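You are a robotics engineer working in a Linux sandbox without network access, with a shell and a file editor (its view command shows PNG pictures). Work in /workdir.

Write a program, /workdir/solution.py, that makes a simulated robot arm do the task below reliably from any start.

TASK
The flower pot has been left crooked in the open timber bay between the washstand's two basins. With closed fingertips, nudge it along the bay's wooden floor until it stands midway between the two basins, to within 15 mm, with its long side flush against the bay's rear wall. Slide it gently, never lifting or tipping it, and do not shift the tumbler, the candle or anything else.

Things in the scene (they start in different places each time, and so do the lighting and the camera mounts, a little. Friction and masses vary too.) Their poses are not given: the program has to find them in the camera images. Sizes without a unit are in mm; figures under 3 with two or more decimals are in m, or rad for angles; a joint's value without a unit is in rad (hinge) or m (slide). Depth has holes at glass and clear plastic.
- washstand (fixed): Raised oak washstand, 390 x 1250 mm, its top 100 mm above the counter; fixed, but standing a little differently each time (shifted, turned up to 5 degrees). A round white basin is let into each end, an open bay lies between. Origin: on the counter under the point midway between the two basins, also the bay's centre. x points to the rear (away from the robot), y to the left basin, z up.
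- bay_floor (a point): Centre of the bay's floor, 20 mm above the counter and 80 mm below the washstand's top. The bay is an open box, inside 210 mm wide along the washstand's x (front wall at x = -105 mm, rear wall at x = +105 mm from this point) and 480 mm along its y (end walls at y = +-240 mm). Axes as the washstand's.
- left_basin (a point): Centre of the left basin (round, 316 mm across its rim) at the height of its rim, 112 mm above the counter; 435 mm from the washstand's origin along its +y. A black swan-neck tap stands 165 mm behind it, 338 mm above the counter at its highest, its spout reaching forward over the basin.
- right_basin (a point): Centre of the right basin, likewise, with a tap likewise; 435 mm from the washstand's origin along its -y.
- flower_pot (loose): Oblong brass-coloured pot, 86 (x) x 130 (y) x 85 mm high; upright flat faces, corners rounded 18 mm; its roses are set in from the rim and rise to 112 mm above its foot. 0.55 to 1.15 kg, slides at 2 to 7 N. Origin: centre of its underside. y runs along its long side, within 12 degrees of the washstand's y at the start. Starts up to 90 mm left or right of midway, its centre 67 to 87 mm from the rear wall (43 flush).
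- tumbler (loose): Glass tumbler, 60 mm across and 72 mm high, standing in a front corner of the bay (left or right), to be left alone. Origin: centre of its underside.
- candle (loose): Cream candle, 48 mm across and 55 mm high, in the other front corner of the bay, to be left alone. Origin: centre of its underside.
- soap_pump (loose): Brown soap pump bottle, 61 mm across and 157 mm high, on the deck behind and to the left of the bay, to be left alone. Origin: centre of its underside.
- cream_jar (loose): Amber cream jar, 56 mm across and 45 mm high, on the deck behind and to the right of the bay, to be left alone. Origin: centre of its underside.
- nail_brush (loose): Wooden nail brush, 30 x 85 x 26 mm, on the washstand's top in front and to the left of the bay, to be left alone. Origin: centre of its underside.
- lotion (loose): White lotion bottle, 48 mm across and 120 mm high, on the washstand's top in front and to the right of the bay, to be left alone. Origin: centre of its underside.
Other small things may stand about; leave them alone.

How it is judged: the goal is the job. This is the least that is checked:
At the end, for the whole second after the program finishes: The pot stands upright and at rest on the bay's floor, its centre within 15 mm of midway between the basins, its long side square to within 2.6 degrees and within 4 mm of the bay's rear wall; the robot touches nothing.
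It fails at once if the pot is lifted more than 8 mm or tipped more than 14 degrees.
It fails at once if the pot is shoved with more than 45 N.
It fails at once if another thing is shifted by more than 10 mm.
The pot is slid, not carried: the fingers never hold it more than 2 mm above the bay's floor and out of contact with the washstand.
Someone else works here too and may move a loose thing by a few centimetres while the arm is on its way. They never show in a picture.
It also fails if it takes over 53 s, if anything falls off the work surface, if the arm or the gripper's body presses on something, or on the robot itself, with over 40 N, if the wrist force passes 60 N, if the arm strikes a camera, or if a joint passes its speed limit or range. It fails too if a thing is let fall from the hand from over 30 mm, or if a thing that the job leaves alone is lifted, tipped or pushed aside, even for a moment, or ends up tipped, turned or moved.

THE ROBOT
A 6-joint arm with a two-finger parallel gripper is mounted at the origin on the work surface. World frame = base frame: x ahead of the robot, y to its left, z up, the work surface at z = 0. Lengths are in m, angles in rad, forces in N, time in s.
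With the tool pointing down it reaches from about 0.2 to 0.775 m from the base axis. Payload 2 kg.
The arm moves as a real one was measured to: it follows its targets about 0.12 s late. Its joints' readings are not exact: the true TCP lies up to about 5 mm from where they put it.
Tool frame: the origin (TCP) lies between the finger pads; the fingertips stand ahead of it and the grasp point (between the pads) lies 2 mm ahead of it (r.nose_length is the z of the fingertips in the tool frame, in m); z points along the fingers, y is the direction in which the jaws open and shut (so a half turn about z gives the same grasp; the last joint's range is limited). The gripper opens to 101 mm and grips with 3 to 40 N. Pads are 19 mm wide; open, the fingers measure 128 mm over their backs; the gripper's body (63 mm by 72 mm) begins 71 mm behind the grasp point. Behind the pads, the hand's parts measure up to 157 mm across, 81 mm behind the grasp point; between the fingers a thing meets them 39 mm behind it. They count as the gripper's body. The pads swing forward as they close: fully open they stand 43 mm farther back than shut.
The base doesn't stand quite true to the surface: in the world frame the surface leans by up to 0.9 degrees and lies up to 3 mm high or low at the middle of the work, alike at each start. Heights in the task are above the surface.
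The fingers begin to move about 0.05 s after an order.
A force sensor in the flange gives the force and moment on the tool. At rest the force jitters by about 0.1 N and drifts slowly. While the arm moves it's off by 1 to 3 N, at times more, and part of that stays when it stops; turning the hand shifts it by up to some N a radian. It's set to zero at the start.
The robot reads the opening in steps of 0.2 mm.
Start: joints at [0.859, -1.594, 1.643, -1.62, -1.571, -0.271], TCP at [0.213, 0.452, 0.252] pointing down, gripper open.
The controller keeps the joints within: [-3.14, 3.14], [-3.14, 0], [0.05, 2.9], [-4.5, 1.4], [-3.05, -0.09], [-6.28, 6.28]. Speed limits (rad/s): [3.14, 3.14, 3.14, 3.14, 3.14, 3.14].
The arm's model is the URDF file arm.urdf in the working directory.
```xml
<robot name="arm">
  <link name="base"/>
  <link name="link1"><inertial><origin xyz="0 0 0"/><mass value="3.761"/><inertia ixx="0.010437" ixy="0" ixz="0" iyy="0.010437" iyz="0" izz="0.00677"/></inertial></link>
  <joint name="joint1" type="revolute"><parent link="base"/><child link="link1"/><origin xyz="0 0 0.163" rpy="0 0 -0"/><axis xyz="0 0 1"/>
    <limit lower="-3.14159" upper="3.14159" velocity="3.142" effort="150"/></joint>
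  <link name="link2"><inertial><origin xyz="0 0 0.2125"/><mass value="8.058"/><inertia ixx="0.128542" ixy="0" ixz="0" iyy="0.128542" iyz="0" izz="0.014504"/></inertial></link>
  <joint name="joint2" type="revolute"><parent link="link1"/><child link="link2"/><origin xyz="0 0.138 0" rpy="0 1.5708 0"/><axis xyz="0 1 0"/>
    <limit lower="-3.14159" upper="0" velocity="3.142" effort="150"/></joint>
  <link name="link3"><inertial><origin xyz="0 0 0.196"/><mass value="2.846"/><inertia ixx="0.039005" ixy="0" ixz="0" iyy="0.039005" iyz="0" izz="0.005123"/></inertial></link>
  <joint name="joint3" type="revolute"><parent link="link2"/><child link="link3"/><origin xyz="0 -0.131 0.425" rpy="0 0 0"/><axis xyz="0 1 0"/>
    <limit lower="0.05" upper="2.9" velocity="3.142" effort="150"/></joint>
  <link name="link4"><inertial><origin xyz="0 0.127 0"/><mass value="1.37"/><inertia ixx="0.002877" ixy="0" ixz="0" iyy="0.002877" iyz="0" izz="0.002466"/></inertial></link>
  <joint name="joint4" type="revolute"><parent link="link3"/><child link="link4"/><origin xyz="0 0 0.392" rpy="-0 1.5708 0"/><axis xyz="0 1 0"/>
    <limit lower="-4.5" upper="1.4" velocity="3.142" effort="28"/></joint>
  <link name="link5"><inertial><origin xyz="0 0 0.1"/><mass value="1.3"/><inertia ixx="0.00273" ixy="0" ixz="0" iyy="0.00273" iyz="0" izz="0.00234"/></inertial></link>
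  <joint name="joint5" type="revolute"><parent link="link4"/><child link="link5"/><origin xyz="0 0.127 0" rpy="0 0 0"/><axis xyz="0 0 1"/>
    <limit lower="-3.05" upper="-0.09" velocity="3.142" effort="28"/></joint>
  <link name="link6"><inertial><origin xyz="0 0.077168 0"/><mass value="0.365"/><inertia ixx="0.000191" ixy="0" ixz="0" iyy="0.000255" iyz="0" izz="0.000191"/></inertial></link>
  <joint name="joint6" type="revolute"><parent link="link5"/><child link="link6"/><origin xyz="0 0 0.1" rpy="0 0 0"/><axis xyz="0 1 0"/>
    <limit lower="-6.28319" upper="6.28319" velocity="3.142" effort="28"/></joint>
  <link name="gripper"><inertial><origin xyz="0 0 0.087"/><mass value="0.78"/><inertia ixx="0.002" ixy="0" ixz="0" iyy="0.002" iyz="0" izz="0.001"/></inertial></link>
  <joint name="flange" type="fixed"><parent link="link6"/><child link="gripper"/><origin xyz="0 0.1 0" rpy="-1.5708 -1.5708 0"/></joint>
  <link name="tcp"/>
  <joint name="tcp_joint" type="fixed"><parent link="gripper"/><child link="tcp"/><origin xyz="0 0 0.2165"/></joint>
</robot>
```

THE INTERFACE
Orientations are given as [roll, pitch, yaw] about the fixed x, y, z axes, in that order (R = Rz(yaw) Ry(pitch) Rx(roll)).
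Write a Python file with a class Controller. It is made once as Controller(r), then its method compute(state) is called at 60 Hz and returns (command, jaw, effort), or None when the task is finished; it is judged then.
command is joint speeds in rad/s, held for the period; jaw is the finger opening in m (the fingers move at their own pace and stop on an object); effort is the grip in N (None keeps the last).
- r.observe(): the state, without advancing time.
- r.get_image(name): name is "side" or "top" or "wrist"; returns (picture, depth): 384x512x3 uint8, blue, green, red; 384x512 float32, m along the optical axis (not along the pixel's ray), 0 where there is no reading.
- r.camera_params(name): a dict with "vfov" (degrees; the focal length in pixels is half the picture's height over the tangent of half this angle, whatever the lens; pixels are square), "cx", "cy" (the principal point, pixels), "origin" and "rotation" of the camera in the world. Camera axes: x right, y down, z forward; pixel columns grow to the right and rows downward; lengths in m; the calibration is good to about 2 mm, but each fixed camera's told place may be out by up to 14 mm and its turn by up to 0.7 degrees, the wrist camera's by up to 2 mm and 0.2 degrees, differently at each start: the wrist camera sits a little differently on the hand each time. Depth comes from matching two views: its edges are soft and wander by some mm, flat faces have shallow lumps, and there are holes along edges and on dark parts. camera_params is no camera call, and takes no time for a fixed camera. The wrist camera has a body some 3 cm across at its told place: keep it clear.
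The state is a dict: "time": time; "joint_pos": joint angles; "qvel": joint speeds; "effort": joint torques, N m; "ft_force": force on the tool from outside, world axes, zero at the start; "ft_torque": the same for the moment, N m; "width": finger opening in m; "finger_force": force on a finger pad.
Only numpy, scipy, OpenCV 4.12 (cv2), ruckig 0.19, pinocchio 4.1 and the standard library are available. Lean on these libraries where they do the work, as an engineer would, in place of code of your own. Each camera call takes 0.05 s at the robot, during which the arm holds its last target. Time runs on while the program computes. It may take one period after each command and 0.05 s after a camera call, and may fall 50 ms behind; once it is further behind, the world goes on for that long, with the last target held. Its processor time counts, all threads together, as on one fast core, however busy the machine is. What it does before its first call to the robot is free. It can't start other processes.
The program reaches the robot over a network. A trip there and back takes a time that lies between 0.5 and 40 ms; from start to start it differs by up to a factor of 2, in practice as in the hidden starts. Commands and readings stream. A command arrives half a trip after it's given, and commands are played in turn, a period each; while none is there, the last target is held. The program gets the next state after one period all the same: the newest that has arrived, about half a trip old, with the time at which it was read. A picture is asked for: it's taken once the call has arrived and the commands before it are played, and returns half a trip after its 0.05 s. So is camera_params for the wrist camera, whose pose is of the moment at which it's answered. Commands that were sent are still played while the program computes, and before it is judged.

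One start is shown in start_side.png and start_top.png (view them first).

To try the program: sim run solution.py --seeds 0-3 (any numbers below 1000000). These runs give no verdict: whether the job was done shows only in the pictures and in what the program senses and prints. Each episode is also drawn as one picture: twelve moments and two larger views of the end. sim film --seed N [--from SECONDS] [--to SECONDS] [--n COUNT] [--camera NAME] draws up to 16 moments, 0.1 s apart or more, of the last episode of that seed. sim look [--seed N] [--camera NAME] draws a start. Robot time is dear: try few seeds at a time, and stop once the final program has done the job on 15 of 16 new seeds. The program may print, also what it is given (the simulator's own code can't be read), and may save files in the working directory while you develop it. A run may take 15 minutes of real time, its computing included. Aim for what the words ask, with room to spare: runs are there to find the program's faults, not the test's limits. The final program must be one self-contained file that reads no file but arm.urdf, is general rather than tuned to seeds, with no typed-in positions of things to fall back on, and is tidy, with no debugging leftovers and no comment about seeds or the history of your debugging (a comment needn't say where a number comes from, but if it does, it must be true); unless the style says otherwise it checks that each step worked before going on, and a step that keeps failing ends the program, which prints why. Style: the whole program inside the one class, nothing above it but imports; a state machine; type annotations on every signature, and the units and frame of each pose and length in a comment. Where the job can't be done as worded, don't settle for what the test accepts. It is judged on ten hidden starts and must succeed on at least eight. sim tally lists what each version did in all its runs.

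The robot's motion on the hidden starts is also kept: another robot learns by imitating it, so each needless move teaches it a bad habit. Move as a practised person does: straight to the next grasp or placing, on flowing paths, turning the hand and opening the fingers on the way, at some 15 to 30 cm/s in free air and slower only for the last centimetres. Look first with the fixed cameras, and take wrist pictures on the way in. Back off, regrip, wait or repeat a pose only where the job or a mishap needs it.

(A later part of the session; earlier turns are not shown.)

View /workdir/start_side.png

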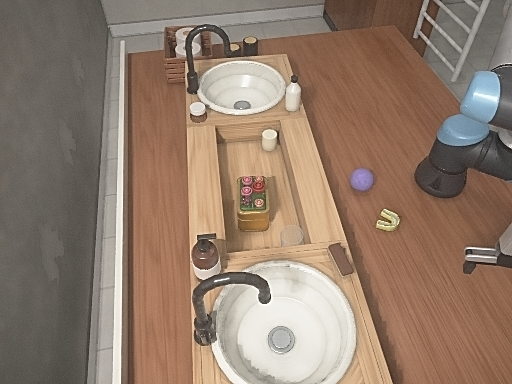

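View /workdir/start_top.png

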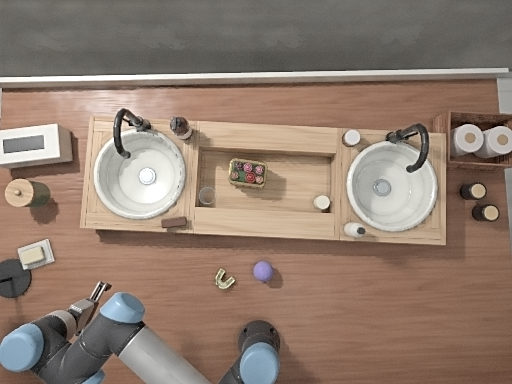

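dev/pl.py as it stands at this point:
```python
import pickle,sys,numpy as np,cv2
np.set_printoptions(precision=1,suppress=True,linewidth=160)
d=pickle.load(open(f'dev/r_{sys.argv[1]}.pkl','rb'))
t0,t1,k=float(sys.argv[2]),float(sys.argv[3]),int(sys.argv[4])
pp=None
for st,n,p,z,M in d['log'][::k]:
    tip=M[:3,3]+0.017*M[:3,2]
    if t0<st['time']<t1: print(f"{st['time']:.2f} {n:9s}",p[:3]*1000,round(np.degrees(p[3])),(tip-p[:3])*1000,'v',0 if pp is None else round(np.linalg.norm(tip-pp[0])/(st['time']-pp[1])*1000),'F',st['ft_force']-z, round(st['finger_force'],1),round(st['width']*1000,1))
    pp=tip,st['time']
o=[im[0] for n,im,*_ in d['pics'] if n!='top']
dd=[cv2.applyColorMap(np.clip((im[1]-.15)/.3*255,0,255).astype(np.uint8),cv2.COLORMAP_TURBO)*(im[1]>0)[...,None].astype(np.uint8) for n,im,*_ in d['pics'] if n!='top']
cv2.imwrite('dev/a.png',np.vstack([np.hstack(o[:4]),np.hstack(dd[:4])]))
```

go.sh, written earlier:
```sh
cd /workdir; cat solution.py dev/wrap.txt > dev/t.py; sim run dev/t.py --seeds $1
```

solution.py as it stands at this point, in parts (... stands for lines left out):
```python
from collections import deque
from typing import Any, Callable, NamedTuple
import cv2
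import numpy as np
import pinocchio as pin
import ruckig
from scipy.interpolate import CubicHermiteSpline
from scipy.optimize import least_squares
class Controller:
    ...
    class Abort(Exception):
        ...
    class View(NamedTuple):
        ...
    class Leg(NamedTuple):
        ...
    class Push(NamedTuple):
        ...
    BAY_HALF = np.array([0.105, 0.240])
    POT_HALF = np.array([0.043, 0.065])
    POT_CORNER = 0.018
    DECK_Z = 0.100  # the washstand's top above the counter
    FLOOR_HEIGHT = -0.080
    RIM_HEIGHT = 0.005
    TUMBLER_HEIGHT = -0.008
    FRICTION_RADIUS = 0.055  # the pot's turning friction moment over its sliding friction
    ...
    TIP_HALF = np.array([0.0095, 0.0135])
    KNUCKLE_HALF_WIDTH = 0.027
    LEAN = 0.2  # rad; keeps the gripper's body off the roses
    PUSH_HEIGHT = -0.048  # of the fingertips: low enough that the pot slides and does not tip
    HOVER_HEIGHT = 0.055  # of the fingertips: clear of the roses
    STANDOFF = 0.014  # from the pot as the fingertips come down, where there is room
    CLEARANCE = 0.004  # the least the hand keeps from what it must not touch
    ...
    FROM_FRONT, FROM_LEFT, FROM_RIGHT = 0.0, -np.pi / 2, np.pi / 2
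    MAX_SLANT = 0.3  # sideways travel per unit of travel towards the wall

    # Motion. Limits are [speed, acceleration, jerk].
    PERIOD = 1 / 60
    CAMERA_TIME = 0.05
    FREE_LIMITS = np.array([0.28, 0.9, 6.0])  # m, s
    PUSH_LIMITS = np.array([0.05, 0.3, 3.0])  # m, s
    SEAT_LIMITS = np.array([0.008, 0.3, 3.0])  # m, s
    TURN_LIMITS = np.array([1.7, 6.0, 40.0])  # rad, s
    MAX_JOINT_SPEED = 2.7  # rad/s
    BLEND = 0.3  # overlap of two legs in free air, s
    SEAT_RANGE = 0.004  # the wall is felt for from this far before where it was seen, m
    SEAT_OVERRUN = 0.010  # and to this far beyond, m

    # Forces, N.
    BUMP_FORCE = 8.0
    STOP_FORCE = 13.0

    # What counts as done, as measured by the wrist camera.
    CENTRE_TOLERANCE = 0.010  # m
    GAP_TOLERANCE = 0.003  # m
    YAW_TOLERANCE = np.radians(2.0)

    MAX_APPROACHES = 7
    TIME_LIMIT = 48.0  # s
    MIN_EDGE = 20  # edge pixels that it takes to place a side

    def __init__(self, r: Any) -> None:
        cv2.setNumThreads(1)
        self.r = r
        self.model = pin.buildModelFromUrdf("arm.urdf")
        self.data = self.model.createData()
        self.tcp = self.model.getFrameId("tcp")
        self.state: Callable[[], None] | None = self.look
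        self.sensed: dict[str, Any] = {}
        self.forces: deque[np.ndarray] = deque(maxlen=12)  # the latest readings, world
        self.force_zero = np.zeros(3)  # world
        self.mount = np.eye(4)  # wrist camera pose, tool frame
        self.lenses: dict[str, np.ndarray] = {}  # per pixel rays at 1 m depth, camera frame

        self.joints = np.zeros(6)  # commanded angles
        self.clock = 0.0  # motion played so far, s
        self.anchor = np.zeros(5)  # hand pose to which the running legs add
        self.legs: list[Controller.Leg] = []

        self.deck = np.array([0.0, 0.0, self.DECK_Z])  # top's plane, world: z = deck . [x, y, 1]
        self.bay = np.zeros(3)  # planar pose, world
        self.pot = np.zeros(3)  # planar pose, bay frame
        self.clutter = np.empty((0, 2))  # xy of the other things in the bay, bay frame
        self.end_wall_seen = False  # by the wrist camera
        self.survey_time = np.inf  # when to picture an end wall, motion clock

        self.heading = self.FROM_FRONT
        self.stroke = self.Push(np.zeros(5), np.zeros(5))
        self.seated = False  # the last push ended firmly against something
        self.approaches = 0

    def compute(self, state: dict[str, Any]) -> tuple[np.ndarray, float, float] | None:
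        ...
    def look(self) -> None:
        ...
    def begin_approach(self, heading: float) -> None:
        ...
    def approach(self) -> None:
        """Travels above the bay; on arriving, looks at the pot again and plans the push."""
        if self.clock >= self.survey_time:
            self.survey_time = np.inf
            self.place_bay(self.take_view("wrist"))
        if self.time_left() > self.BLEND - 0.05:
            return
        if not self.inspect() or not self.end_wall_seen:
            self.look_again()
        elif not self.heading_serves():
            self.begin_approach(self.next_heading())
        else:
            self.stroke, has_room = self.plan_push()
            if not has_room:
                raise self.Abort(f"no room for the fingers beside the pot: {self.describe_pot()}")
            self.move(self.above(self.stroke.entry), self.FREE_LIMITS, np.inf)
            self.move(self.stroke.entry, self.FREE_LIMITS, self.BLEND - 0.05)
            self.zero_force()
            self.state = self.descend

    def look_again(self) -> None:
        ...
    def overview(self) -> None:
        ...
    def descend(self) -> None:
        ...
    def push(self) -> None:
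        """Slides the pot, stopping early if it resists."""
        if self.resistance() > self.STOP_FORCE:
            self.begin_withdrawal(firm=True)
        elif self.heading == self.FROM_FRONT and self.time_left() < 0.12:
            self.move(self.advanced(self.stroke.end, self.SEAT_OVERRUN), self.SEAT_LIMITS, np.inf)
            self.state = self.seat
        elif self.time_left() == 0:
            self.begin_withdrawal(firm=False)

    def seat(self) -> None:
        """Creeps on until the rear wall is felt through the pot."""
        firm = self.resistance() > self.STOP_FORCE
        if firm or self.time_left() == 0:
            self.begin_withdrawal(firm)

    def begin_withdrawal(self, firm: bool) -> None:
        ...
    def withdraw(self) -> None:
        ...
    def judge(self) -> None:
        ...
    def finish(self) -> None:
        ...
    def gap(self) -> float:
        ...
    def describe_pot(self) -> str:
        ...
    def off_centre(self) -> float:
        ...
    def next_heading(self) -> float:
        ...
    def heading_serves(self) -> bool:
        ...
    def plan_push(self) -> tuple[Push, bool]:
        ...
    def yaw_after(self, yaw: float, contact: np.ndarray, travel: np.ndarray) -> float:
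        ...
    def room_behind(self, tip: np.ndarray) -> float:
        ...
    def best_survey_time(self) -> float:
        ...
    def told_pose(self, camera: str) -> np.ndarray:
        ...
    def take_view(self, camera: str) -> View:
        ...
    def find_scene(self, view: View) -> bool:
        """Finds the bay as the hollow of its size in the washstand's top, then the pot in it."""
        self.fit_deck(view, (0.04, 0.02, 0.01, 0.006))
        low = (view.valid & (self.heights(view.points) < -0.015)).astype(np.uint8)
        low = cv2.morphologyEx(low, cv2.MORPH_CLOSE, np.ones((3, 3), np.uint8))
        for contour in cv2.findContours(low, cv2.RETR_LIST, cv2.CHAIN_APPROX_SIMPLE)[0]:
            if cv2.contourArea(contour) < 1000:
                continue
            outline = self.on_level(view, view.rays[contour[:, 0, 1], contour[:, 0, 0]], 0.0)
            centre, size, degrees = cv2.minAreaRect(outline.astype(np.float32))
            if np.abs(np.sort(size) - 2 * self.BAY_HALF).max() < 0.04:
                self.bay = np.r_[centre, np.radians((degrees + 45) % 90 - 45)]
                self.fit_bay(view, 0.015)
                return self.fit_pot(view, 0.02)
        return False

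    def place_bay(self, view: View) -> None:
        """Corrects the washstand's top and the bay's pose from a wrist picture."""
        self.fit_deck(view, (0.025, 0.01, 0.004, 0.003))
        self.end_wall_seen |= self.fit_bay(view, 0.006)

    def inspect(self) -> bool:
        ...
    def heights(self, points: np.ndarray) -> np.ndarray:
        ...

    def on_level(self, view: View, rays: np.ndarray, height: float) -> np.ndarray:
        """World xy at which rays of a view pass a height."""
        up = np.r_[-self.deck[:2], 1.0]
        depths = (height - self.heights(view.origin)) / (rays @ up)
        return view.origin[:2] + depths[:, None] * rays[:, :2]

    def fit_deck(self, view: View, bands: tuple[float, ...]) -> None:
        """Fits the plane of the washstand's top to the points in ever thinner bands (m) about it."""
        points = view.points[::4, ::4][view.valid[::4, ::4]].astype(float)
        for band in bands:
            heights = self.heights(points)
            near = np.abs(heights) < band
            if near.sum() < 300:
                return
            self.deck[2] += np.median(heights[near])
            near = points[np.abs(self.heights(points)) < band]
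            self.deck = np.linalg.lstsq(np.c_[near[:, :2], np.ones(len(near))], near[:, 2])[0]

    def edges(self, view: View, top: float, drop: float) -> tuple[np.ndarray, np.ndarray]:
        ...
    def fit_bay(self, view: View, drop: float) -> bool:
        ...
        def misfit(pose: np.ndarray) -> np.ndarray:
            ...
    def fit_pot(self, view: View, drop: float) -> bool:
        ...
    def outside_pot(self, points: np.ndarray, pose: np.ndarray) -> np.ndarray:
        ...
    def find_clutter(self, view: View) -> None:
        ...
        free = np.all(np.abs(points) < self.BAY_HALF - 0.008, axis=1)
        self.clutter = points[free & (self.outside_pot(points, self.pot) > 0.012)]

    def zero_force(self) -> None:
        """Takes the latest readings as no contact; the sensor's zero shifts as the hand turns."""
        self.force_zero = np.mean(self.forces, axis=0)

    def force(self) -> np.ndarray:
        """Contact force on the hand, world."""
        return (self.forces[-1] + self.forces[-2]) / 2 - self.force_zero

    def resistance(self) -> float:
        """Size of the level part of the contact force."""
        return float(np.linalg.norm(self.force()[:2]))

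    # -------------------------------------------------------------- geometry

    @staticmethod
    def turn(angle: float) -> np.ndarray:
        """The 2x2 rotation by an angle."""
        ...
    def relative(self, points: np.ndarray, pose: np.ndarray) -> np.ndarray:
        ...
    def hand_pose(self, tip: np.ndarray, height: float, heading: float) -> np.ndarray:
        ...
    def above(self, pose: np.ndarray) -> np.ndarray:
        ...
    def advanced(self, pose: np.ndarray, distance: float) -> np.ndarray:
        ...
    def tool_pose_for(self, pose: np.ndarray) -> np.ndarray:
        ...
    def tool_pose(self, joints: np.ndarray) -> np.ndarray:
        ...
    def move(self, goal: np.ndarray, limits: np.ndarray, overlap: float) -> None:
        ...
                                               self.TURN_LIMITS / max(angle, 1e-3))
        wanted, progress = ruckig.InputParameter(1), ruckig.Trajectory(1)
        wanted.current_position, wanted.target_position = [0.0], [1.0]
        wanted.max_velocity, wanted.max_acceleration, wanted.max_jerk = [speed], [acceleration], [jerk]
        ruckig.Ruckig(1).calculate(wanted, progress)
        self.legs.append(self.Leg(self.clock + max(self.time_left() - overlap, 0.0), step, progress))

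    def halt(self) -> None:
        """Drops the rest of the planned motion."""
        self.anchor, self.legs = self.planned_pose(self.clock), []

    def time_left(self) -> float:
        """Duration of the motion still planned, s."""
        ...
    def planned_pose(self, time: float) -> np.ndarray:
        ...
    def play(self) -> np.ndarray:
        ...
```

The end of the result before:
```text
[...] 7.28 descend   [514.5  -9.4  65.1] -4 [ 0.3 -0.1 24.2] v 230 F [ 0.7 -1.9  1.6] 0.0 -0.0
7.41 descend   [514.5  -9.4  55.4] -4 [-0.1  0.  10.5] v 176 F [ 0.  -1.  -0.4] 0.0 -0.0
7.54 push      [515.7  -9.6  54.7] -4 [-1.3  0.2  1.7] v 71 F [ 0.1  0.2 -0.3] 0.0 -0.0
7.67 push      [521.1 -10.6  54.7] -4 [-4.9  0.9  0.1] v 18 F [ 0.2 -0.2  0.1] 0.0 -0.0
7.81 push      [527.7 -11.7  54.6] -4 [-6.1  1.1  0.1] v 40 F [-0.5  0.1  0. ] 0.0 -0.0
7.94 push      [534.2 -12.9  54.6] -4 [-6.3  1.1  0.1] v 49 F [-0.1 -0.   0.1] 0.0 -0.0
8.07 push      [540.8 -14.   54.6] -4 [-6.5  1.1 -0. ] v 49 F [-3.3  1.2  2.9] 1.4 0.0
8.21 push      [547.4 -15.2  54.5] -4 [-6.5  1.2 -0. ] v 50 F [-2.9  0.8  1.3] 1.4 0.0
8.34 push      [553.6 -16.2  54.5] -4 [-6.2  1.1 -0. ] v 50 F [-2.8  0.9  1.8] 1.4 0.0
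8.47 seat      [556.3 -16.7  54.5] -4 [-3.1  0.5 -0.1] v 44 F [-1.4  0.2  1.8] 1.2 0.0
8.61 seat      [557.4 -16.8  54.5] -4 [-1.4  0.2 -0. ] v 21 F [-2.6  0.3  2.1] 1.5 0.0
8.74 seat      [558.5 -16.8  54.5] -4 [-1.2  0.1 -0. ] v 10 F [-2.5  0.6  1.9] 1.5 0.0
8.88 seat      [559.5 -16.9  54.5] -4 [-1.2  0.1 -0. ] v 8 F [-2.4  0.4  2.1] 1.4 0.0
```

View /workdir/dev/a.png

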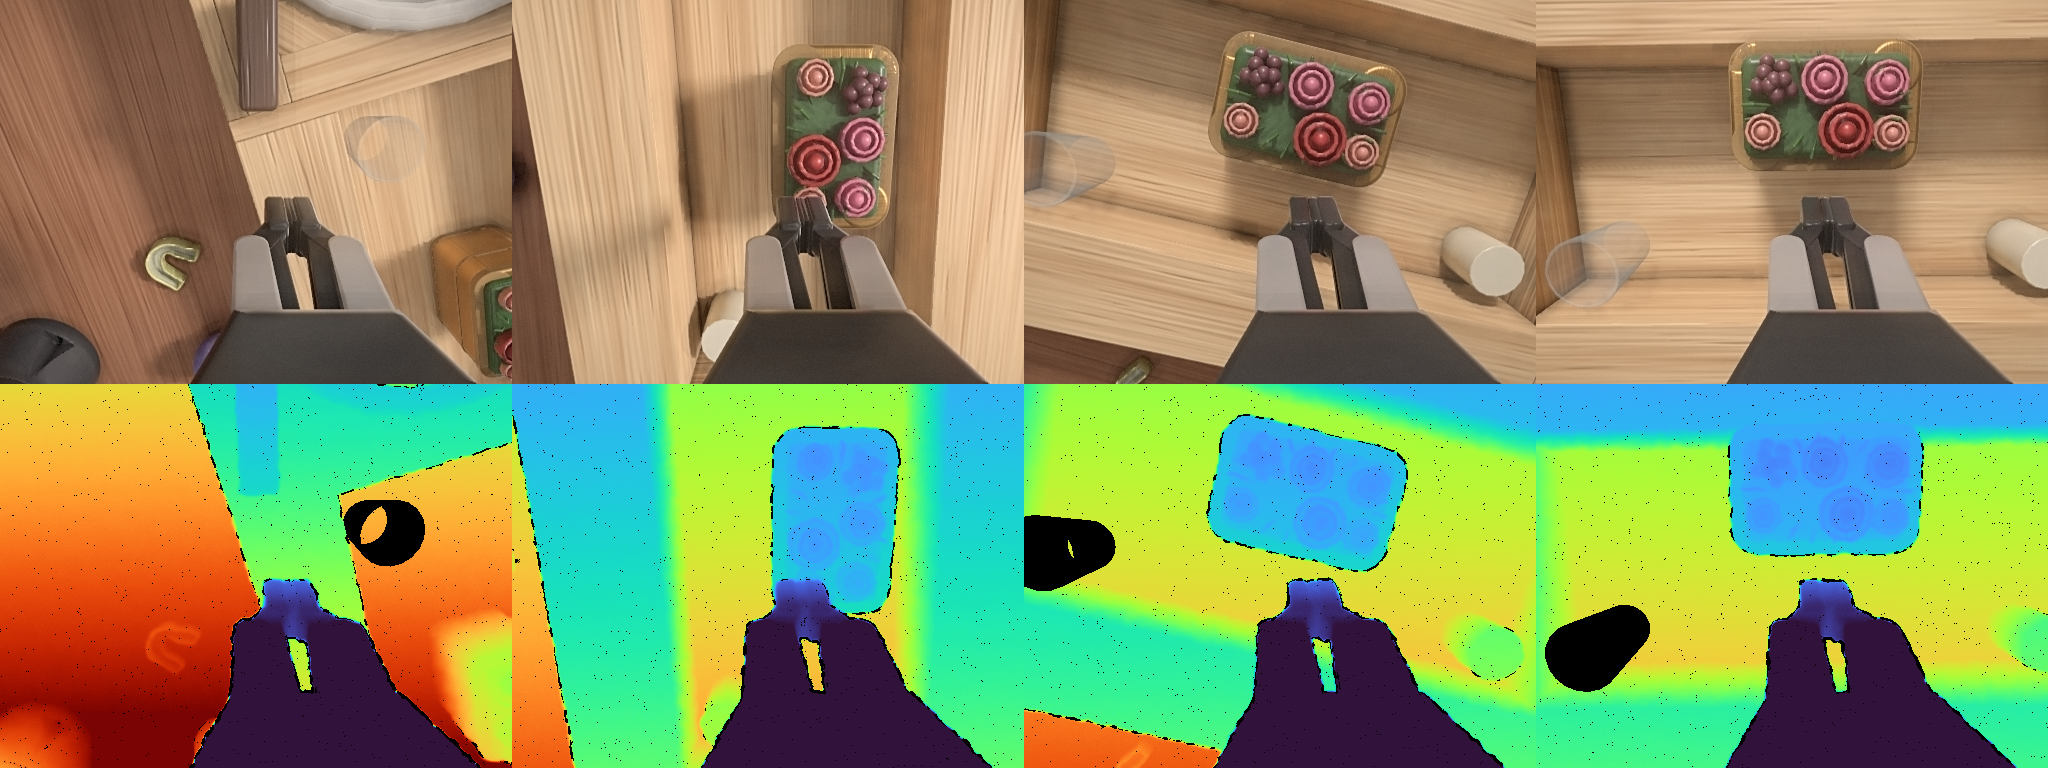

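```bash
cd /workdir; python3 - <<'E'
s=open('solution.py').read()
def rep(a,b):
    global s
    assert s.count(a)==1,a
    s=s.replace(a,b)
rep("SEAT_LIMITS = np.array([0.008,","SEAT_LIMITS = np.array([0.007,")
rep("[1.7, 6.0, 40.0]","[2.0, 6.0, 40.0]")
rep("SEAT_RANGE = 0.004","SEAT_RANGE = 0.005")
rep("""    BUMP_FORCE = 8.0
    STOP_FORCE = 13.0
""","""    BUMP_FORCE = 8.0  # upwards, on the way down
    JAM_FORCE = 16.0  # against a push
    WALL_FORCE = 6.0  # over and above the sliding friction
    YIELD = 0.0003  # how the fingertips give way vertically while pushing, m/s per N
""")
rep("GAP_TOLERANCE = 0.003 ","GAP_TOLERANCE = 0.0035 ")
rep("""            self.place_bay(self.take_view("wrist"))
""","""            self.place_bay(self.take_view("wrist"))
            self.move(self.above(self.plan_push()[0].entry), self.FREE_LIMITS, np.inf)
""")
rep("""        if self.resistance() > self.STOP_FORCE:
            self.begin""","""        self.yield_vertically()
        if self.resistance() > self.JAM_FORCE:
            self.begin""")
rep("""            self.move(self.advanced(self.stroke.end, self.SEAT_OVERRUN), self.SEAT_LIMITS, np.inf)
""","""            self.sliding_force = self.resistance(len(self.forces))
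            creep = self.advanced(self.planned_pose(np.inf), self.SEAT_RANGE + self.SEAT_OVERRUN)
            self.move(creep, self.SEAT_LIMITS, np.inf)
""")
rep("""        firm = self.resistance() > self.STOP_FORCE
""","""        self.yield_vertically()
        firm = self.resistance() > max(self.sliding_force, 2.0) + self.WALL_FORCE
""")
rep("""        self.seated = False  # the""","""        self.sliding_force = 0.0  # N
        self.seated = False  # the""")
rep("""    def force(self) -> np.ndarray:
        \"\"\"Contact force on the hand, world.\"\"\"
        return (self.forces[-1] + self.forces[-2]) / 2 - self.force_zero

    def resistance(self) -> float:
        \"\"\"Size of the level part of the contact force.\"\"\"
        return float(np.linalg.norm(self.force()[:2]))
""","""    def force(self, readings: int = 2) -> np.ndarray:
        \"\"\"Contact force on the hand, world, averaged over the latest readings.\"\"\"
        return np.mean(list(self.forces)[-readings:], axis=0) - self.force_zero

    def resistance(self, readings: int = 2) -> float:
        \"\"\"Size of the level part of the contact force.\"\"\"
        return float(np.linalg.norm(self.force(readings)[:2]))
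""")
rep("""    def halt(self)""","""    def yield_vertically(self) -> None:
        \"\"\"Keeps the fingertips from dragging the pot's face up or down.\"\"\"
        self.anchor[2] += self.YIELD * self.force()[2] * self.PERIOD

    def halt(self)""")
rep("""        self.fit_deck(view, (0.04, 0.02, 0.01, 0.006))
""","""        self.fit_deck(self.sample(view), (0.04, 0.02, 0.01, 0.006))
""")
rep("""        self.fit_deck(view, (0.025, 0.01, 0.004, 0.003))
""","""        points = self.sample(view)
        beside_bay = np.any(np.abs(self.relative(points[:, :2], self.bay)) > self.BAY_HALF, axis=1)
        self.fit_deck(points[beside_bay], (0.025, 0.01, 0.004, 0.003))
""")
rep("""    def fit_deck(self, view: View, bands: tuple[float, ...]) -> None:
        \"\"\"Fits the plane of the washstand's top to the points in ever thinner bands (m) about it.\"\"\"
        points = view.points[::4, ::4][view.valid[::4, ::4]].astype(float)
""","""    def sample(self, view: View) -> np.ndarray:
        \"\"\"A thinned list of a view's world points.\"\"\"
        return view.points[::4, ::4][view.valid[::4, ::4]].astype(float)

    def fit_deck(self, points: np.ndarray, bands: tuple[float, ...]) -> None:
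        \"\"\"Fits the washstand's top to the world points in ever thinner bands (m) about it.\"\"\"
""")
open('solution.py','w').write(s)
E
bash dev/go.sh 3-10 | cut -c1-170
```

```text
seed 3: ran (6.63 s)
  peaks (forces smoothed over 0.04 s; joint_speed as a share of its limit): {'wrist_N': 1.77, 'joint_speed': 0.33}
  printed:
    0.00 top True bay [545.1 -32.9] 1.08 z 105.1 end False | pot -11.8 mm from midway, 40.7 mm from flush, turned -10.0 degrees cl 0
    2.09 survey bay [536.4 454.9] 1.09 z 100.2 end True | pot -11.8 mm from midway, 40.7 mm from flush, turned -10.0 degrees cl 0
    4.11 inspect False bay [528.6 458.4] -24.00 z 100.8 end True | pot -11.8 mm from midway, 40.7 mm from flush, turned -10.0 degrees cl 0
    5.17 inspect False bay [538.3 454.3] -22.90 z 101.2 end True | pot -11.8 mm from midway, 40.7 mm from flush, turned -10.0 degrees cl 0
    Stopped: the wrist camera does not show the bay with the pot in it.
    5.17 inspect False bay [539.3 453.9] -23.56 z 99.0 end True | pot -11.8 mm from midway, 40.7 mm from flush, turned -10.0 degrees cl 0
    file 483744
seed 4: ran (11.92 s, 0.1 s of it while the program computed)
  peaks (forces smoothed over 0.04 s; joint_speed as a share of its limit): {'wrist_N': 16.13, 'joint_speed': 0.74}
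  printed:
    0.00 top True bay [564.8   3.4] -4.75 z 90.6 end False | pot -19.9 mm from midway, 29.8 mm from flush, turned -8.2 degrees cl 0
    1.64 survey bay [576.    2.2] -3.95 z 101.5 end True | pot -19.9 mm from midway, 29.8 mm from flush, turned -8.2 degrees cl 0
    2.81 inspect True bay [575.6   2.2] -3.80 z 100.0 end True | pot -25.2 mm from midway, 31.0 mm from flush, turned -7.4 degrees cl 277
    4.83 end of push hd 1.6 firm False F [ 0.2 -2.1  0.9] past end 0.0 in push
    6.55 inspect True bay [575.8   2.2] -4.28 z 100.6 end True | pot +1.6 mm from midway, 32.7 mm from flush, turned +0.8 degrees cl 842
    9.35 end of push hd 0.0 firm True F [-9.6 -0.3  5.4] past end 1.4 in seat
    10.25 inspect True bay [576.2   2.1] -4.14 z 100.8 end True | pot -0.1 mm from midway, 1.0 mm from flush, turned -0.0 degrees cl 702
    Done: pot -0.1 mm from midway, 1.0 mm from flush, turned -0.0 degrees.
    10.47 inspect True bay [576.2   2.1] -4.12 z 100.8 end True | pot +0.0 mm from midway, 1.2 mm from flush, turned +0.2 degrees cl 707
    file 455746
seed 5: ran (11.6 s)
  peaks (forces smoothed over 0.04 s; joint_speed as a share of its limit): {'wrist_N': 15.13, 'joint_speed': 0.74}
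  printed:
    0.00 top True bay [567.4  28.7] -2.31 z 94.2 end False | pot -22.9 mm from midway, 40.6 mm from flush, turned -11.2 degrees cl 0
    1.49 survey bay [571.4  29.1] -2.15 z 101.7 end True | pot -22.9 mm from midway, 40.6 mm from flush, turned -11.2 degrees cl 0
    2.67 inspect True bay [570.3  29.1] -1.96 z 100.7 end True | pot -22.5 mm from midway, 41.8 mm from flush, turned -10.4 degrees cl 306
    4.56 end of push hd 1.6 firm False F [ 0.6 -1.2 -0.1] past end 0.0 in push
    6.28 inspect True bay [572.   29.1] -2.25 z 100.9 end True | pot +0.6 mm from midway, 43.2 mm from flush, turned -1.4 degrees cl 794
    9.07 end of push hd 0.0 firm True F [-8.6 -0.8  4.8] past end 0.3 in seat
    9.97 inspect True bay [572.2  29.1] -2.19 z 101.1 end True | pot -0.3 mm from midway, 1.3 mm from flush, turned -0.1 degrees cl 745
    Done: pot -0.3 mm from midway, 1.3 mm from flush, turned -0.1 degrees.
    10.20 inspect True bay [572.2  29.1] -2.21 z 101.1 end True | pot -0.5 mm from midway, 1.1 mm from flush, turned +0.2 degrees cl 724
    file 467040
seed 6: ran (11.1 s)
  peaks (forces smoothed over 0.04 s; joint_speed as a share of its limit): {'wrist_N': 15.75, 'joint_speed': 0.78}
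  printed:
    0.00 top True bay [556.1 -17.7] -0.95 z 99.7 end False | pot +22.6 mm from midway, 22.2 mm from flush, turned -2.4 degrees cl 0
    1.79 survey bay [563.6 -13.7] -0.79 z 103.4 end True | pot +22.6 mm from midway, 22.2 mm from flush, turned -2.4 degrees cl 0
    2.24 inspect True bay [563.7 -15.8] -0.70 z 103.4 end True | pot +26.3 mm from midway, 25.5 mm from flush, turned -4.5 degrees cl 0
    4.16 end of push hd -1.6 firm False F [0.9 2.3 1. ] past end -0.0 in push
    5.88 inspect True bay [560.8 -17.3] -0.20 z 103.8 end True | pot +1.7 mm from midway, 24.4 mm from flush, turned +0.5 degrees cl 559
    8.60 end of push hd 0.0 firm True F [-8.7  2.9  4.8] past end 2.1 in seat
    9.50 inspect True bay [560.9 -17.3] -1.09 z 103.8 end True | pot +2.0 mm from midway, 1.4 mm from flush, turned +0.0 degrees cl 743
    Done: pot +2.0 mm from midway, 1.4 mm from flush, turned +0.0 degrees.
    9.70 inspect True bay [561.1 -17.3] -1.00 z 103.8 end True | pot +1.8 mm from midway, 1.4 mm from flush, turned +0.3 degrees cl 734
    file 490762
seed 7: ran (11.88 s)
  peaks (forces smoothed over 0.04 s; joint_speed as a share of its limit): {'wrist_N': 15.0, 'joint_speed': 0.77}
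  printed:
    0.00 top True bay [560.9  34.2] -2.64 z 99.2 end False | pot +65.7 mm from midway, 36.2 mm from flush, turned +8.8 degrees cl 0
    1.59 survey bay [567.4  37.3] -2.52 z 102.8 end True | pot +65.7 mm from midway, 36.2 mm from flush, turned +8.8 degrees cl 0
    1.98 inspect True bay [568.4  34.7] -2.04 z 102.7 end True | pot +69.5 mm from midway, 39.0 mm from flush, turned +6.5 degrees cl 122
    4.76 end of push hd -1.6 firm False F [-0.7  1.6  0.4] past end 0.0 in push
    6.47 inspect True bay [564.9  33.5] -2.27 z 103.3 end True | pot +3.1 mm from midway, 38.8 mm from flush, turned -0.5 degrees cl 497
    9.38 end of push hd 0.0 firm True F [-8.2  0.7  4.4] past end 0.8 in seat
    10.28 inspect True bay [564.5  33.5] -2.52 z 103.3 end True | pot +0.0 mm from midway, 1.4 mm from flush, turned +0.2 degrees cl 660
    Done: pot +0.0 mm from midway, 1.4 mm from flush, turned +0.2 degrees.
    10.48 inspect True bay [564.5  33.5] -2.59 z 103.4 end True | pot -0.0 mm from midway, 1.3 mm from flush, turned +0.3 degrees cl 669
    file 447676
seed 8: ran (11.5 s)
  peaks (forces smoothed over 0.04 s; joint_speed as a share of its limit): {'wrist_N': 16.35, 'joint_speed': 0.73}
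  printed:
    0.00 top True bay [554.5  36.9] 2.61 z 109.9 end False | pot -17.6 mm from midway, 26.0 mm from flush, turned -3.3 degrees cl 0
    1.49 survey bay [553.3  44. ] 3.19 z 104.4 end True | pot -17.6 mm from midway, 26.0 mm from flush, turned -3.3 degrees cl 0
    2.62 inspect True bay [552.5  44. ] 3.29 z 102.5 end True | pot -21.7 mm from midway, 25.8 mm from flush, turned -3.5 degrees cl 291
    4.47 end of push hd 1.6 firm False F [-0.4 -1.4  0.6] past end 0.0 in push
    6.19 inspect True bay [553.1  44. ] 2.74 z 102.8 end True | pot +1.5 mm from midway, 26.7 mm from flush, turned +0.5 degrees cl 721
    8.99 end of push hd 0.0 firm True F [-8.3 -1.3  5.2] past end 2.4 in seat
    9.89 inspect True bay [553.3  44. ] 2.94 z 103.0 end True | pot +0.3 mm from midway, 0.9 mm from flush, turned +0.0 degrees cl 646
    Done: pot +0.3 mm from midway, 0.9 mm from flush, turned +0.0 degrees.
    10.10 inspect True bay [553.5  44. ] 2.99 z 103.0 end True | pot +0.1 mm from midway, 1.1 mm from flush, turned +0.5 degrees cl 646
    file 489007
seed 9: ran (11.92 s)
  peaks (forces smoothed over 0.04 s; joint_speed as a share of its limit): {'wrist_N': 15.89, 'joint_speed': 0.78}
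  printed:
    0.00 top True bay [585.4 -12.9] 2.58 z 97.4 end False | pot +73.6 mm from midway, 27.9 mm from flush, turned +10.3 degrees cl 0
    1.79 survey bay [575.2 -19. ] 3.31 z 102.9 end True | pot +73.6 mm from midway, 27.9 mm from flush, turned +10.3 degrees cl 0
    2.09 inspect True bay [574.7 -20. ] 3.13 z 102.6 end True | pot +76.1 mm from midway, 30.2 mm from flush, turned +9.9 degrees cl 298
    5.01 end of push hd -1.6 firm False F [-0.4  1.3 -0.1] past end 0.0 in push
    6.72 inspect True bay [573.2 -22.1] 3.13 z 102.6 end True | pot +2.0 mm from midway, 29.1 mm from flush, turned +0.2 degrees cl 519
    9.41 end of push hd 0.0 firm True F [-8.3  0.2  4.7] past end 1.3 in seat
    10.31 inspect True bay [573.2 -22.1] 3.06 z 103.4 end True | pot -0.0 mm from midway, 1.7 mm from flush, turned +0.3 degrees cl 723
    Done: pot -0.0 mm from midway, 1.7 mm from flush, turned +0.3 degrees.
    10.52 inspect True bay [573.1 -22.1] 3.05 z 102.5 end True | pot +0.2 mm from midway, 1.3 mm from flush, turned -0.4 degrees cl 706
    file 472732
seed 10: ran (13.19 s, 0.05 s of it while the program computed)
  peaks (forces smoothed over 0.04 s; joint_speed as a share of its limit): {'wrist_N': 16.44, 'joint_speed': 0.73}
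  printed:
    0.00 top True bay [572.7 -23.8] -3.96 z 102.3 end False | pot -64.2 mm from midway, 31.5 mm from flush, turned +6.7 degrees cl 0
    1.64 survey bay [573.8 -26.3] -3.62 z 102.7 end True | pot -64.2 mm from midway, 31.5 mm from flush, turned +6.7 degrees cl 0
    3.04 inspect True bay [574.1 -28.7] -3.16 z 101.3 end True | pot -67.0 mm from midway, 33.8 mm from flush, turned +7.5 degrees cl 270
    5.83 end of push hd 1.6 firm False F [-0.5 -1.1  0.1] past end -0.0 in push
    7.55 inspect True bay [574.1 -28.7] -3.71 z 101.8 end True | pot +2.7 mm from midway, 33.6 mm from flush, turned +0.5 degrees cl 769
    10.67 end of push hd 0.0 firm True F [-9.1 -1.   4.5] past end 3.2 in seat
    11.57 inspect True bay [575.3 -28.7] -3.35 z 102.0 end True | pot +0.6 mm from midway, 1.6 mm from flush, turned -0.3 degrees cl 628
    Done: pot +0.6 mm from midway, 1.6 mm from flush, turned -0.3 degrees.
    11.78 inspect True bay [575.1 -28.7] -3.50 z 102.0 end True | pot +0.7 mm from midway, 1.4 mm from flush, turned -0.1 degrees cl 650
    file 494752
seed 3 drawn, picture: /workdir/pics/film_16_3.png
seed 4 drawn, picture: /workdir/pics/film_16_4.png
seed 5 drawn, picture: /workdir/pics/film_16_5.png
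seed 6 drawn, picture: /workdir/pics/film_16_6.png
seed 7 drawn, picture: /workdir/pics/film_16_7.png
seed 8 drawn, picture: /workdir/pics/film_16_8.png
seed 9 drawn, picture: /workdir/pics/film_16_9.png
seed 10 drawn, picture: /workdir/pics/film_16_10.png
8 run
```

View /workdir/pics/film_16_3.png

```bash
cd /workdir; python3 dev/pl.py 455746 0 3.5 6; python3 dev/pl.py 455746 7.6 9.7 4; python3 dev/pl.py 483744 0 0 1
```

View /workdir/dev/a.png

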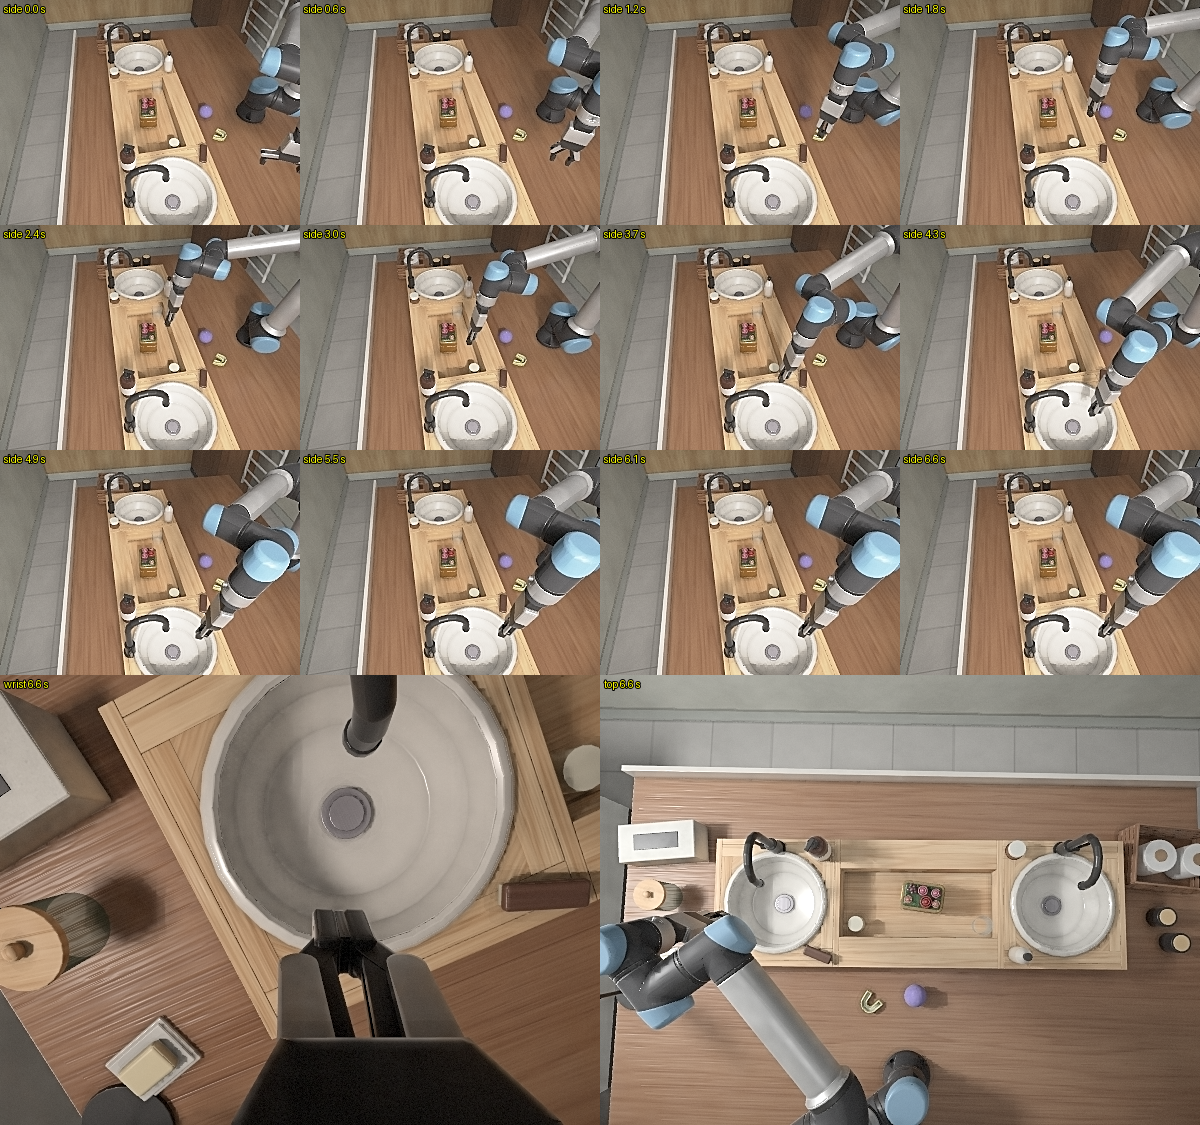

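```text
0.21 approach  [214.2 450.9 234.8] 65 [-0.8  1.3  0.2] v 0 F [0.1 0.4 0.2] 0.0 98.2
0.31 approach  [218.7 444.  233.7] 65 [-4.6  6.9  1.1] v 14 F [ 0.1  0.1 -0.1] 0.0 90.0
0.41 approach  [228.2 429.8 231.4] 66 [-10.3  15.6   2.4] v 68 F [-0.8  2.   1. ] 0.0 78.7
0.51 approach  [241.9 409.  228.2] 66 [-15.8  24.1   3.8] v 149 F [-0.2  1.4  0.1] 0.0 64.2
0.61 approach  [257.1 386.  224.5] 67 [-18.6  28.5   4.5] v 227 F [ 0.4 -0.   0.4] 0.0 47.2
0.71 approach  [272.5 362.8 220.8] 68 [-19.2  29.6   4.8] v 267 F [-0.7  0.7 -0.7] 0.0 32.4
0.81 approach  [287.8 339.7 217.2] 69 [-19.3  29.8   4.8] v 278 F [ 0.7 -0.1  1.5] 0.0 19.5
0.91 approach  [303.1 316.5 213.5] 70 [-19.3  29.8   4.8] v 280 F [ 0.8  1.4 -0.4] 0.0 6.9
1.01 approach  [318.4 293.4 209.8] 71 [-19.3  29.8   4.8] v 280 F [ 0.2  0.3 -0.7] 0.0 0.0
1.11 approach  [333.7 270.2 206.2] 71 [-19.3  29.9   4.8] v 280 F [1.  0.2 0.2] 0.0 -0.0
1.21 approach  [349.1 247.1 202.5] 72 [-19.3  29.9   4.8] v 280 F [ 0.2 -0.4 -0.4] 0.0 -0.0
1.31 approach  [364.4 223.9 198.8] 73 [-19.3  29.9   4.7] v 280 F [ 0.5  0.9 -0.6] 0.0 -0.0
1.41 approach  [379.7 200.8 195.2] 74 [-19.3  29.9   4.7] v 280 F [ 1.5 -0.3 -0.9] 0.0 -0.0
1.51 approach  [395.  177.6 191.5] 75 [-19.3  30.    4.7] v 280 F [ 0.7 -0.2 -2.1] 0.0 -0.0
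1.61 approach  [410.3 154.5 187.8] 76 [-19.4  30.    4.7] v 280 F [ 0.3 -1.5 -0.1] 0.0 -0.0
1.76 approach  [426.1 131.3 184.5] 76 [-15.8  23.5   3.3] v 238 F [ 0.5 -0.6 -1.1] 0.0 -0.0
1.86 approach  [445.1 107.9 184.1] 78 [-22.3  29.    1.4] v 220 F [ 1.2  0.8 -0.1] 0.0 -0.0
1.96 approach  [465.9  84.3 185.2] 79 [-25.6  30.4  -0.6] v 282 F [-0.1 -0.5  0.1] 0.0 -0.0
2.06 approach  [484.1  60.9 184.1] 80 [-23.9  30.4   1. ] v 308 F [ 1.7 -0.2  1. ] 0.0 -0.0
2.16 approach  [499.7  37.7 180.6] 81 [-20.6  30.2   3.8] v 300 F [-0.  -0.2  0.3] 0.0 -0.0
2.26 approach  [515.   14.6 176.9] 81 [-19.6  30.    4.6] v 285 F [ 0.9 -1.1 -0.9] 0.0 -0.0
2.36 approach  [530.3  -8.6 173.3] 82 [-19.5  30.    4.8] v 281 F [ 1.3 -1.5 -0.7] 0.0 -0.0
2.46 approach  [545.6 -31.7 169.6] 83 [-19.4  30.    4.9] v 280 F [ 1.1 -1.1  0.4] 0.0 -0.0
2.56 approach  [560.9 -54.9 165.9] 84 [-19.4  30.    4.9] v 280 F [ 0.9 -1.4 -0.9] 0.0 -0.0
2.66 approach  [575.8 -77.3 162.4] 85 [-19.   29.3   4.8] v 280 F [ 1.  -1.1  0.4] 0.0 -0.0
2.76 approach  [587.7 -95.3 159.5] 86 [-16.   24.7   4.1] v 272 F [ 0.6 -1.1  0.4] 0.0 -0.0
2.92 descend   [ 594.6 -106.2  157.8] 86 [-6.6 10.2  1.4] v 192 F [ 0.6  0.5 -0.7] 0.0 -0.0
3.02 descend   [ 594.7 -111.9  156. ] 86 [-1.8  8.1  2.1] v 93 F [-0.1  0.2 -0.8] 0.0 -0.0
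3.12 descend   [ 592.6 -114.1  149.6] 86 [1.7 4.  6.7] v 67 F [0.3 0.4 0.3] 0.0 -0.0
3.22 descend   [ 592.4 -114.3  134.9] 86 [ 0.9  0.9 15.9] v 64 F [0.8 0.5 1. ] 0.0 -0.0
3.32 descend   [ 592.4 -114.3  112.8] 86 [ 0.5 -0.  25.6] v 124 F [ 1.2 -0.5  1.6] 0.0 -0.0
3.42 descend   [ 592.4 -114.3   88.7] 86 [ 0.4 -0.2 29.9] v 198 F [ 1.  -0.4 -0.1] 0.0 -0.0
7.67 push      [547.    7.7  52.8] -4 [-5.5  0.6  0.1] v 29 F [-0.6  0.5  0. ] 0.0 -0.0
7.73 push      [550.4   7.3  52.8] -4 [-6.1  0.7  0.1] v 41 F [-0.5  0.1  0.4] 0.0 -0.0
7.80 push      [553.7   6.9  52.8] -4 [-6.3  0.7  0. ] v 46 F [0.1 0.3 0.1] 0.0 -0.0
7.87 push      [557.    6.6  52.7] -4 [-6.3  0.7  0.1] v 49 F [0.4 0.3 0.6] 0.0 -0.0
7.93 push      [560.3   6.2  52.7] -4 [-6.6  0.7 -0.1] v 47 F [-2.2  1.8  2.1] 0.9 0.0
8.00 push      [563.6   5.8  52.7] -4 [-6.5  0.8 -0.1] v 50 F [-2.7  1.3  1.1] 1.0 0.0
8.07 push      [566.9   5.5  52.7] -4 [-6.5  0.7 -0.1] v 50 F [-2.5 -0.1  0.5] 0.9 0.0
8.13 push      [570.2   5.1  52.7] -4 [-6.6  0.8 -0.1] v 50 F [-2.2  0.3  0.3] 0.9 0.0
8.20 push      [573.5   4.7  52.7] -4 [-6.6  0.8 -0.1] v 50 F [-2.   0.2  0.5] 0.9 0.0
8.27 push      [576.7   4.4  52.7] -4 [-6.4  0.7 -0.1] v 50 F [-2.5  0.9  0.9] 0.9 0.0
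8.33 push      [579.1   4.1  52.7] -4 [-5.6  0.6 -0.1] v 49 F [-2.4  1.4  0.7] 0.9 0.0
8.40 seat      [580.2   4.   52.7] -4 [-3.8  0.4 -0.1] v 44 F [-2.3  0.7  0.3] 0.8 0.0
8.47 seat      [580.8   4.   52.7] -4 [-2.2  0.2 -0.1] v 32 F [-2.6  0.9  1. ] 0.9 0.0
8.53 seat      [581.2   3.9  52.7] -4 [-1.4  0.1 -0.1] v 18 F [-2.4  0.2  1. ] 0.9 0.0
8.60 seat      [581.7   3.9  52.7] -4 [-1.2  0.1 -0.1] v 11 F [-2.4 -0.1  0.7] 0.9 0.0
8.67 seat      [582.2   3.8  52.8] -4 [-1.1  0.1 -0.1] v 8 F [-2.2  0.2  1.1] 0.9 0.0
8.73 seat      [582.6   3.8  52.8] -4 [-1.1  0.1 -0.1] v 7 F [-2.3  0.1  0.6] 0.9 0.0
8.80 seat      [583.1   3.8  52.8] -4 [-1.1  0.1 -0.1] v 7 F [-2.   0.3  0.7] 0.9 0.0
8.87 seat      [583.6   3.7  52.8] -4 [-1.1  0.1 -0.1] v 7 F [-2.3  0.1  0.4] 0.9 0.0
8.93 seat      [584.    3.7  52.8] -4 [-1.1  0.1 -0.2] v 7 F [-2.3  0.1  0.5] 0.9 0.0
9.00 seat      [584.5   3.7  52.8] -4 [-1.1  0.1 -0.2] v 7 F [-2.1 -0.1  0.1] 0.9 0.0
9.07 seat      [585.    3.6  52.8] -4 [-1.1  0.1 -0.2] v 7 F [-2.3  0.1  0.4] 0.9 0.0
9.13 seat      [585.4   3.6  52.9] -4 [-1.1  0.1 -0.2] v 7 F [-2.   0.3  0.6] 0.9 0.0
9.20 seat      [585.9   3.6  52.9] -4 [-1.1  0.1 -0.2] v 7 F [-2.5  0.6  0.8] 0.9 0.0
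9.27 seat      [586.4   3.5  52.9] -4 [-1.2  0.1 -0.3] v 5 F [-4.7 -0.3  1.9] 2.1 0.0
9.33 seat      [586.8   3.5  52.9] -4 [-1.4 -0.  -0.3] v 5 F [-8.5 -0.3  4.7] 4.1 0.0
9.40 withdraw  [586.5   3.5  53. ] -4 [-0.9 -0.1 -0.4] v 2 F [-14.4  -0.1   8.6] 6.9 0.0
9.47 withdraw  [584.5   3.7  53. ] -4 [ 1.1 -0.2 -0.4] v 0 F [-14.4   0.1   8.3] 7.0 0.0
9.53 withdraw  [580.8   3.9  53.1] -4 [ 4.3 -0.5 -0.4] v 6 F [-2.3 -0.7  0.7] 1.0 0.0
9.60 withdraw  [577.1   4.2  54.6] -4 [ 6.3 -0.5 -1.6] v 26 F [0.  0.1 0.4] 0.0 -0.0
9.67 withdraw  [575.1   4.4  59.1] -4 [ 5.1 -0.4 -5.6] v 50 F [0.3 0.4 0.4] 0.0 -0.0
```

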